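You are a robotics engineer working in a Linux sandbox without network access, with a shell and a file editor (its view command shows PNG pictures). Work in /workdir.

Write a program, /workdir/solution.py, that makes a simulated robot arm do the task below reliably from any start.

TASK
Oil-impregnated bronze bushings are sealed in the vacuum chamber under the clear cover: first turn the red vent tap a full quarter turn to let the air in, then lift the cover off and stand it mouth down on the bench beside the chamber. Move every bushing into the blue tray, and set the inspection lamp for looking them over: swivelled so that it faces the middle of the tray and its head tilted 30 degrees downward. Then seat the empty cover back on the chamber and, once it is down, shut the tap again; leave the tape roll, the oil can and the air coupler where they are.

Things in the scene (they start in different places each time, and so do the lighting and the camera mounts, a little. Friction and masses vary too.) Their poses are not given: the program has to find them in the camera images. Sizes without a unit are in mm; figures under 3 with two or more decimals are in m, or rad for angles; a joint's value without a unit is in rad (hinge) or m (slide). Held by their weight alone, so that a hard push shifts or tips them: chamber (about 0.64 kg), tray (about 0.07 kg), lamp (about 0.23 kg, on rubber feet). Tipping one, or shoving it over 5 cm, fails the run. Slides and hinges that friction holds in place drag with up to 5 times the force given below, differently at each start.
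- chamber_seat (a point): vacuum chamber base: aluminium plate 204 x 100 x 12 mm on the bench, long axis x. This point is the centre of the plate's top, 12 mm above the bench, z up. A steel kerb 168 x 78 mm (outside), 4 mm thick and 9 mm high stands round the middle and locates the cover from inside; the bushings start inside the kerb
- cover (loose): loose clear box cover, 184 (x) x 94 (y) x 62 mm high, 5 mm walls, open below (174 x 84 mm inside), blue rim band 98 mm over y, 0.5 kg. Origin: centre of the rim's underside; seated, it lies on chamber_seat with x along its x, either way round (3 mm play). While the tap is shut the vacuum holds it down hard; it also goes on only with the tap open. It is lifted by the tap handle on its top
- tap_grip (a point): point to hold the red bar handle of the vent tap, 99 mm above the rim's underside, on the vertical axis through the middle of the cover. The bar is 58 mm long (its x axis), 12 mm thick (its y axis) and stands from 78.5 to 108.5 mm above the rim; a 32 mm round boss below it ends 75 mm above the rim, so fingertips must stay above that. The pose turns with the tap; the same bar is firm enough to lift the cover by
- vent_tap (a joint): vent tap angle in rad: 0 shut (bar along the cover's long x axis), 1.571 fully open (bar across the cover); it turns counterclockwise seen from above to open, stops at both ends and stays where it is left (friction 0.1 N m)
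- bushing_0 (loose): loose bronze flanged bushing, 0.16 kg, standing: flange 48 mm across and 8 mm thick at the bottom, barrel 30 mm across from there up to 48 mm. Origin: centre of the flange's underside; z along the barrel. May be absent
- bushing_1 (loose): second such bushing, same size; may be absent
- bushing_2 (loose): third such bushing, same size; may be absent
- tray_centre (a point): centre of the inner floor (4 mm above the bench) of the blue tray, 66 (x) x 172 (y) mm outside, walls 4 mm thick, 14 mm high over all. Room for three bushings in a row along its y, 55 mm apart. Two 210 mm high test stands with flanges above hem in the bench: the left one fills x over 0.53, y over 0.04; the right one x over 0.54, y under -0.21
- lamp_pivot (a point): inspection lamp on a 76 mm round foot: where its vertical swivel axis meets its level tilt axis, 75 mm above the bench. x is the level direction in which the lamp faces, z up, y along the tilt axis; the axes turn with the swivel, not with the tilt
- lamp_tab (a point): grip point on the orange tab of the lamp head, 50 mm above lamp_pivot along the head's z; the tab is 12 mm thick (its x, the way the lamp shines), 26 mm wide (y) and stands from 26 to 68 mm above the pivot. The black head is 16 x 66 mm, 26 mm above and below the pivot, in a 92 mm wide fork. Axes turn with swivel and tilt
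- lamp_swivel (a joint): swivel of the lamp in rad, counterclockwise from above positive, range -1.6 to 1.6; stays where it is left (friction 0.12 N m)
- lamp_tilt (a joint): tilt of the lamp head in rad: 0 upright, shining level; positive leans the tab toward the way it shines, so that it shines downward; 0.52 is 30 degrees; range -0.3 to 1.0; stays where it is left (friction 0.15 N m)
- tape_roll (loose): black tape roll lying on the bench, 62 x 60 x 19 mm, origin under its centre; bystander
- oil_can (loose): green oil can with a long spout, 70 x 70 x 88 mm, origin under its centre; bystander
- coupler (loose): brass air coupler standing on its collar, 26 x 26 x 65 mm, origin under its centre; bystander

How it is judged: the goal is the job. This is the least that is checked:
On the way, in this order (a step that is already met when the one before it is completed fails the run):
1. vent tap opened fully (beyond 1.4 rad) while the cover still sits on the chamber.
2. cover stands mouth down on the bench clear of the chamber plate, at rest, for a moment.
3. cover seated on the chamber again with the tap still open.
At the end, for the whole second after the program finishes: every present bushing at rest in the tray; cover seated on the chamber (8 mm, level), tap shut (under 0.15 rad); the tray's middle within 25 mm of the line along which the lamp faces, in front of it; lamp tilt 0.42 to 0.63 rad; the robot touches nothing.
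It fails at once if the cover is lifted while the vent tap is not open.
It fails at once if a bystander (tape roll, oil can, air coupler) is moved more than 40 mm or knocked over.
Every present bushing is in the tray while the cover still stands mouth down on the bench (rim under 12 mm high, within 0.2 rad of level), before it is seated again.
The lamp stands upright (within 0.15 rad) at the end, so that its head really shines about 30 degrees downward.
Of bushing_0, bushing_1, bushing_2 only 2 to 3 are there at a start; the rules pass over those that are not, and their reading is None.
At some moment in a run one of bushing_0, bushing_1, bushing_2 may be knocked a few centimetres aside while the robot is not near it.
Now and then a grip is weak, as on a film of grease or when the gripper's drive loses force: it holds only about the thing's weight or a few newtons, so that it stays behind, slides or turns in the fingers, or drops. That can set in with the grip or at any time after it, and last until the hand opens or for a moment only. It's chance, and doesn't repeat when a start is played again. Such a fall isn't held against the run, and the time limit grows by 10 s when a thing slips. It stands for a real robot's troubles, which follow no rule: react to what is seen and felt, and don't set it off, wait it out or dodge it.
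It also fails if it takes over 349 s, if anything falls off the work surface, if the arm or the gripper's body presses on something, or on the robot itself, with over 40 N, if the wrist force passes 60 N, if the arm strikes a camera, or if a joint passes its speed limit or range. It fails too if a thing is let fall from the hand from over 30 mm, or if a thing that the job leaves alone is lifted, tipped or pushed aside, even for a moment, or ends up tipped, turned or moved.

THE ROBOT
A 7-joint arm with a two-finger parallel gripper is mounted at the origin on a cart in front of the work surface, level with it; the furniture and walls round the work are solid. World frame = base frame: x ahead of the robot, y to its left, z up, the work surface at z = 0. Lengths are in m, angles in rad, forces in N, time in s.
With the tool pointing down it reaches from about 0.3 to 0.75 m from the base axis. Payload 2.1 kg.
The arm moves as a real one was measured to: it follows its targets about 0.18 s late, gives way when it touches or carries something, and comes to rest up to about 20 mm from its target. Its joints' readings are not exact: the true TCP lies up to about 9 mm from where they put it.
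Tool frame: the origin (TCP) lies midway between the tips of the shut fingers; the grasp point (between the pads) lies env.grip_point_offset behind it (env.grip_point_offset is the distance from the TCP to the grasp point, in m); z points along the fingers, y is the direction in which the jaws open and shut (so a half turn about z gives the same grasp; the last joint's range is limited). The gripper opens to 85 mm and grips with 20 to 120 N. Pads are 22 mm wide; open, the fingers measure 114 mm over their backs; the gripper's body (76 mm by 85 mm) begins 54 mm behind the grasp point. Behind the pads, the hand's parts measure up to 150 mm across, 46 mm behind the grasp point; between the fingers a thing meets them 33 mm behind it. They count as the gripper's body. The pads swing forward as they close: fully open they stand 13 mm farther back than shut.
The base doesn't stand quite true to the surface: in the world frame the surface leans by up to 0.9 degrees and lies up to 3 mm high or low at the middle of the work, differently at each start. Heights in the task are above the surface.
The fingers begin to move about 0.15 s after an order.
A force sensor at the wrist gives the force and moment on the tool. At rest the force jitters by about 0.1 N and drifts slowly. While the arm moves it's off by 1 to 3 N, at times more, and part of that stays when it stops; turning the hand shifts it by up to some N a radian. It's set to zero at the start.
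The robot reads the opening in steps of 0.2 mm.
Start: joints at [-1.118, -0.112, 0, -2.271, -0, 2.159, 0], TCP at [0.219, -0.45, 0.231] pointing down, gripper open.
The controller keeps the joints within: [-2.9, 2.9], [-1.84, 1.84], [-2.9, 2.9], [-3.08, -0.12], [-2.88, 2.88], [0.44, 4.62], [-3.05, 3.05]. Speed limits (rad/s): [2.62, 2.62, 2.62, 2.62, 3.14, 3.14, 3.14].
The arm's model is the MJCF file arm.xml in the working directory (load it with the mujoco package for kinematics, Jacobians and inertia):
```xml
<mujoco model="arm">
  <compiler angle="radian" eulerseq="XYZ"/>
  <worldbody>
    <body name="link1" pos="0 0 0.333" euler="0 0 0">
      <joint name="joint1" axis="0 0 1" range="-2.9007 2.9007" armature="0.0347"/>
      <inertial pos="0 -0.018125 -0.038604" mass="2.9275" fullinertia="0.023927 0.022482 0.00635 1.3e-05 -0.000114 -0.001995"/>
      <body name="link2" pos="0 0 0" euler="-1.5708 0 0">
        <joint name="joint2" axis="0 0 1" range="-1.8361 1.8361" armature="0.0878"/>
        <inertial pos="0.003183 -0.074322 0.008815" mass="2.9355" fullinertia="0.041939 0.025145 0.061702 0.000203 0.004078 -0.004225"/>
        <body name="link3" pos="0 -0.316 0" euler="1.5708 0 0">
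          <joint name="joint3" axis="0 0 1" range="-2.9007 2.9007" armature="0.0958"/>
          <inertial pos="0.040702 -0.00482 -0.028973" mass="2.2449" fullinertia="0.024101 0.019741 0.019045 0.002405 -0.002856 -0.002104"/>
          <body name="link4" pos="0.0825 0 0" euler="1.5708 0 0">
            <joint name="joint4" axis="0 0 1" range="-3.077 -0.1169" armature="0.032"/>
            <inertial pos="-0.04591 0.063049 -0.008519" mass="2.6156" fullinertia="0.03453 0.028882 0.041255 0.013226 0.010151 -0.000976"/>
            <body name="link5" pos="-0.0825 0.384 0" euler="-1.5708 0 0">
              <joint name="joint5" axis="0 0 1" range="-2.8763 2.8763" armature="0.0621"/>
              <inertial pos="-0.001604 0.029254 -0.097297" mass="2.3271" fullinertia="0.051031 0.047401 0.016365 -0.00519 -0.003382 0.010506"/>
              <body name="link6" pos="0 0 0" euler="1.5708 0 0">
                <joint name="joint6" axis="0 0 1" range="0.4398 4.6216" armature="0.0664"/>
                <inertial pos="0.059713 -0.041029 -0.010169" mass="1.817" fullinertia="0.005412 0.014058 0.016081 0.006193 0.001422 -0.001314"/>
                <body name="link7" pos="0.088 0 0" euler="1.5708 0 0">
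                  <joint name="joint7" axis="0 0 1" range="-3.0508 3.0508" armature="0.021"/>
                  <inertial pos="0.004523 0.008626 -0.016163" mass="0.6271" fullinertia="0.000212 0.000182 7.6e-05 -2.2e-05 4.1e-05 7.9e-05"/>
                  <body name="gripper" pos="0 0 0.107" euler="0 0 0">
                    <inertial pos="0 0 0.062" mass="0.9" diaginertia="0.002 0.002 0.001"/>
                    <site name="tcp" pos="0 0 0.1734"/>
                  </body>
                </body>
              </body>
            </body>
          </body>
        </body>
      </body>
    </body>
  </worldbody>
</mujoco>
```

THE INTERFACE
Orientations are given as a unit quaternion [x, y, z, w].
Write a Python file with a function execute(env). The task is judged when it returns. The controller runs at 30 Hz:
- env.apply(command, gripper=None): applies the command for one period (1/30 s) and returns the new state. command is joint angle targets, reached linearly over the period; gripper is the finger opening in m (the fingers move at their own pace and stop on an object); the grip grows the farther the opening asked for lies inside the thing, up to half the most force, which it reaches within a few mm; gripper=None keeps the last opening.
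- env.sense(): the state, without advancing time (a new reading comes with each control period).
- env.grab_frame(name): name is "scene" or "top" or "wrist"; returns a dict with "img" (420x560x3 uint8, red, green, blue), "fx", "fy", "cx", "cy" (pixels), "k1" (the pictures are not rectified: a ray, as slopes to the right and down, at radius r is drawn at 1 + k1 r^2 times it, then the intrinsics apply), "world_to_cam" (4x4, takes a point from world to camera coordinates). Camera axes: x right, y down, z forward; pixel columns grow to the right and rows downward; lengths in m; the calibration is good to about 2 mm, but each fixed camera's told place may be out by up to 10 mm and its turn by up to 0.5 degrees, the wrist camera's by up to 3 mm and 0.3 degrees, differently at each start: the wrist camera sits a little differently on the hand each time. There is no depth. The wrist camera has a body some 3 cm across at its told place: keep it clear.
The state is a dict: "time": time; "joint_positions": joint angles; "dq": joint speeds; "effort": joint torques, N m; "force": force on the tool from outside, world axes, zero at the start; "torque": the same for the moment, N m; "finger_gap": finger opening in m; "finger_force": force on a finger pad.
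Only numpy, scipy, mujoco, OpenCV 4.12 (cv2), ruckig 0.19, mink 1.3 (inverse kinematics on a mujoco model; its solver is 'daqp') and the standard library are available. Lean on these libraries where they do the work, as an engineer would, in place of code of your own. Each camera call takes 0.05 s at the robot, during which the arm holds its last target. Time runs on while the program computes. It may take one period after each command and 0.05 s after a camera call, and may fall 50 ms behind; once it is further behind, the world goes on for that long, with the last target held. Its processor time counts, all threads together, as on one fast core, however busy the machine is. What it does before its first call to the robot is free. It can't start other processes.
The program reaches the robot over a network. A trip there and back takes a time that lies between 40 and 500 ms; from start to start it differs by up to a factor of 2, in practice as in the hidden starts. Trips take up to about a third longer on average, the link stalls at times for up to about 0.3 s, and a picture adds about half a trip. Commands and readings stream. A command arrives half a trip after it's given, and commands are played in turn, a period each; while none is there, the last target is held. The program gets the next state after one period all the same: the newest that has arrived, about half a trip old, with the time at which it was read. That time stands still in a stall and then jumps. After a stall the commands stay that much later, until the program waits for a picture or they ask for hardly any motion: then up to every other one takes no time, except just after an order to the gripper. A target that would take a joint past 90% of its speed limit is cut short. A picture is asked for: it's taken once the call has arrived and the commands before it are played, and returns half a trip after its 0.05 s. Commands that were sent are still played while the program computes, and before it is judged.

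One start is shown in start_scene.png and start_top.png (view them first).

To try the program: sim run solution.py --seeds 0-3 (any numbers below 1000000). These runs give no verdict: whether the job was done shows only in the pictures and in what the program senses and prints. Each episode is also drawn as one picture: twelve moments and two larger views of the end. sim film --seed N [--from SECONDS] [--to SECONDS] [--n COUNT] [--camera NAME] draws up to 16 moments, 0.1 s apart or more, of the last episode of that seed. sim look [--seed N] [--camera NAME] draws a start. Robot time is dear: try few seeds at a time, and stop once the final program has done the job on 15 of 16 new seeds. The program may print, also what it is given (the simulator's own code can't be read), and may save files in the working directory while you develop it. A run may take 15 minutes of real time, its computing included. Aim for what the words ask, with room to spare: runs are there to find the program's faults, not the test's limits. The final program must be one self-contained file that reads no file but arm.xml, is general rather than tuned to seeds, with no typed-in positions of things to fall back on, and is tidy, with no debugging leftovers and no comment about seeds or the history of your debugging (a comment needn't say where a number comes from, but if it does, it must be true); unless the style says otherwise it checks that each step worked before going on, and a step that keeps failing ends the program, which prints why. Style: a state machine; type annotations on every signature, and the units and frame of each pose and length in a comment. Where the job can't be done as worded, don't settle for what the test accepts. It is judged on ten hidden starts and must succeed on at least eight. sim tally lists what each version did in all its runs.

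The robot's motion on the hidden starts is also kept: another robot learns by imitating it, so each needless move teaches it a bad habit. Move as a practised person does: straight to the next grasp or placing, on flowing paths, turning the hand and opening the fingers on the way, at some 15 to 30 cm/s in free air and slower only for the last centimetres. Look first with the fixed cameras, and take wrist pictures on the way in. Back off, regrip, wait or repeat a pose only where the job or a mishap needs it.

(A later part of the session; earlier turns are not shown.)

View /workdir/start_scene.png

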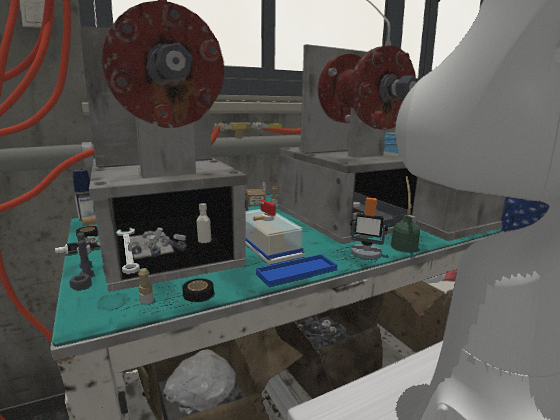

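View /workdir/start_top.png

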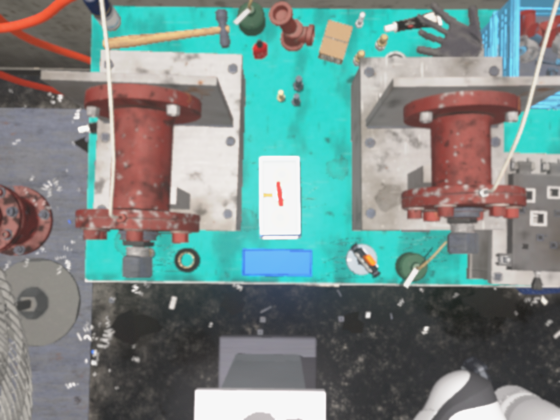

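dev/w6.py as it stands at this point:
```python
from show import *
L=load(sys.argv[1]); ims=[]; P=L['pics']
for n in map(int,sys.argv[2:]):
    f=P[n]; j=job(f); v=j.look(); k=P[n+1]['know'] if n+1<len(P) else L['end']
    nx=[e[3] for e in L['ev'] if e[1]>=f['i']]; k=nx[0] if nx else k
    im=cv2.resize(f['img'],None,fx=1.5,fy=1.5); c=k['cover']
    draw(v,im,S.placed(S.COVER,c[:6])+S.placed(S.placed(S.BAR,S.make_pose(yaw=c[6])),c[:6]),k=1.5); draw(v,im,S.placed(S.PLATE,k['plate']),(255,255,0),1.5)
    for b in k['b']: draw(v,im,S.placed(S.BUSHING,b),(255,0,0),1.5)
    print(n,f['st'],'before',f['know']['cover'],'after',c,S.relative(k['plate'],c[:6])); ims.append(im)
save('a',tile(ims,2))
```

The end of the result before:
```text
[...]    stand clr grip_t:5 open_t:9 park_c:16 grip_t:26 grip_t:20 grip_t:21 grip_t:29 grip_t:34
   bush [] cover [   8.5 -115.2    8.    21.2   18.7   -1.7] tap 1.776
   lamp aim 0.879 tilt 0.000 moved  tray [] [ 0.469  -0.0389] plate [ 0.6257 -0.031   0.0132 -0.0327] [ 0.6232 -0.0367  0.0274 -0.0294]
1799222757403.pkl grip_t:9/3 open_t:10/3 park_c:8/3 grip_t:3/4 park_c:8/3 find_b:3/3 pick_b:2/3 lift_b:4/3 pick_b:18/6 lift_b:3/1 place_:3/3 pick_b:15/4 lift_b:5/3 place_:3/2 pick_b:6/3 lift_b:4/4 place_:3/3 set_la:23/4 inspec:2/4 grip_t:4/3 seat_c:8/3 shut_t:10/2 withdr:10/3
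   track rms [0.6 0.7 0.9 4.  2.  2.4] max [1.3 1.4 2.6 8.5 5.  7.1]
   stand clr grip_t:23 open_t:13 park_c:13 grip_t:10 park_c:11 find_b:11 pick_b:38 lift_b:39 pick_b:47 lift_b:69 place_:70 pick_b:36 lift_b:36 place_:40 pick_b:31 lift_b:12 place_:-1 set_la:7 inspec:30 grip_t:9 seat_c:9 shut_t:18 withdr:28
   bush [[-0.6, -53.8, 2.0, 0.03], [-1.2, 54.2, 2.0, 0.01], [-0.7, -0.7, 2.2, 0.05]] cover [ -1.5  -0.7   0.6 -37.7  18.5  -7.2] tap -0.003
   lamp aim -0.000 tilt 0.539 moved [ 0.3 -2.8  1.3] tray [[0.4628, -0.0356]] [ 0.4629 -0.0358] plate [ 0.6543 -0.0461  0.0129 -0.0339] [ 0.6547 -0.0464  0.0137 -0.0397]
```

```bash
cd /workdir/dev; python w6.py 2687288 3 4 5 7; cp ../pics/a.png ../pics/a1.png; python show.py 2757403
```

View /workdir/pics/a1.png

View /workdir/pics/a.png

```text
3 grip_tap before [ 0.6223 -0.1439  0.0262 -0.0198 -0.      0.      1.5965] after [ 0.6288 -0.1297  0.0352  0.0215  0.0105  0.0558  1.5469] [ 0.0047 -0.0995  0.0208  0.0448  0.0105  0.0558]
4 grip_tap before [ 0.6288 -0.1297  0.0352  0.0215  0.0105  0.0558  1.5469] after [ 0.6308 -0.1684  0.0356  0.0516  0.0087  0.0025  1.4943] [ 0.0075 -0.138   0.0212  0.0763  0.0087  0.0025]
5 grip_tap before [ 0.6308 -0.1684  0.0356  0.0516  0.0087  0.0025  1.4943] after [ 0.6291 -0.1554  0.0354  0.0085  0.0108  0.0016  1.7379] [ 0.0057 -0.125   0.0209  0.0347  0.0108  0.0016]
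7 grip_tap before [ 0.628  -0.1499  0.0353  0.0022  0.0456 -0.0093  1.6953] after [ 0.6284 -0.1521  0.0354 -0.0082  0.0187 -0.0017  1.7756] [ 0.0085 -0.1152  0.008   0.0212  0.0187 -0.0017]
  0.0    0 survey |   0.0    0 grip_tap |   5.7  142 open_tap |   7.9  193 park_cover |   9.8  249 grip_tap |  13.1  335 park_cover |  15.5  407 find_bushings |  17.4  451 pick_bushing |  19.3  505 lift_bushing |  21.1  549 pick_bushing |  23.9  624 lift_bushing |  25.0  646 place_bushing |  26.3  688 pick_bushing |  30.1  785 lift_bushing |  31.9  829 place_bushing |  33.3  871 pick_bushing |  37.2  974 lift_bushing |  39.1 1023 place_bushing |  40.7 1067 set_lamp |  46.8 1240 inspect |  48.6 1280 grip_tap |  52.2 1373 seat_cover |  55.3 1448 shut_tap |  57.5 1503 withdraw | 
  4.1 grip_tap       [ 0.665 -0.055  0.18   0.096  0.143  0.005] err [ 0.7 -2.4 -1.8  1.8 -0.5  5.2] F [ 0.1 -0.1 -0.3] gap 28.1
  7.9 open_tap       [ 0.655 -0.047  0.101  1.561  0.164 -0.001] err [ 0.7 -0.   0.4 -0.5 -5.   0.8] F [ 0.8 -0.7  8.5] gap 10.7
 11.4 grip_tap       [ 0.651 -0.043  0.213  1.571  0.16  -0.001] err [ 0.3 -0.6  0.2 -1.   1.8 -0.6] F [ 0.2 -0.2 -0.2] gap 28.1
 17.4 find_bushings  [ 0.669 -0.058  0.178  0.55   0.001 -0.   ] err [ 0.8  0.9 -0.3 -7.7  0.8 -0.4] F [ 0.  -0.6  0.1] gap 44.0
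 20.8 lift_bushing   [ 0.523 -0.073  0.07   0.6   -0.004 -0.001] err [ 1.   0.3  2.  -0.2 -4.3 -0.6] F [ 0.1 -0.6 -0.4] gap 20.0
 22.3 pick_bushing   [ 0.557 -0.064  0.12   0.6   -0.001 -0.001] err [ 0.6  0.7  1.   0.3 -0.8 -0.6] F [ 0.1 -0.6  0.1] gap 44.0
 25.0 lift_bushing   [ 0.521 -0.076  0.057  0.6   -0.    -0.001] err [ 0.5 -0.4  0.5 -0.  -0.1 -1.3] F [ 0.  -0.5 -1.7] gap 28.5
 28.6 pick_bushing   [ 0.661 -0.053  0.118  0.6   -0.001  0.001] err [ 0.9  0.2 -0.3 -0.4 -1.4  1.4] F [ 0.2 -0.1  0. ] gap 44.0
 31.9 lift_bushing   [ 0.523 -0.041  0.068  0.741 -0.     0.002] err [-0.6  0.4 -0.5  1.  -0.   1.8] F [ 0.4 -0.2 -1.5] gap 28.5
 35.7 pick_bushing   [ 0.718 -0.054  0.119  0.599 -0.001  0.002] err [ 0.9  0.6 -0.1 -1.2 -1.3  1.8] F [ 0.2 -0.5  0.1] gap 44.0
 39.1 lift_bushing   [ 0.524 -0.03   0.067 -0.466  0.002  0.   ] err [-0.9  0.4 -0.9 -7.6  2.3  0.4] F [-0.3 -0.4 -1.6] gap 28.5
 43.3 set_lamp       [ 0.477 -0.233  0.2    0.776  0.001 -0.001] err [-0.  -0.3  0.1  8.7  0.8 -0.6] F [ 0.2 -0.4  0. ] gap 28.1
 48.6 inspect        [ 0.51  -0.117  0.214  0.256  0.001  0.008] err [-0.2  1.6 -0.8  6.1  0.7  8.3] F [-0.2 -0.6  0.1] gap 28.1
 50.5 grip_tap       [ 0.649 -0.098  0.184  1.542  0.159  0.001] err [ 0.2 -0.1  0.   7.4 -1.3  1.2] F [ 0.1 -0.3  0.4] gap 28.1
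 53.9 seat_cover     [ 0.655 -0.046  0.128  1.53   0.155  0.   ] err [-0.   1.4 -0.5 -1.3 -2.7  0.2] F [ 0.2 -0.4 -4.9] gap 10.8
 55.3 seat_cover     [ 0.656 -0.047  0.1    1.533  0.147  0.008] err [ 0.2  0.6 -0.1  0.2 -2.   0.3] F [ 0.2 -0.7  1.7] gap 10.8
 57.5 shut_tap       [ 0.655 -0.046  0.099 -0.085  0.15   0.007] err [ 0.8  0.3 -0.2 -0.2  2.5 -0.8] F [ 0.3 -0.4  9.5] gap 10.8
 59.5 withdraw       [ 0.553 -0.061  0.258  0.001  0.002 -0.   ] err [ 0.2  1.2 -1.7  1.1  1.7 -0.2] F [ 0.4 -0.2  0.1] gap 28.1
```

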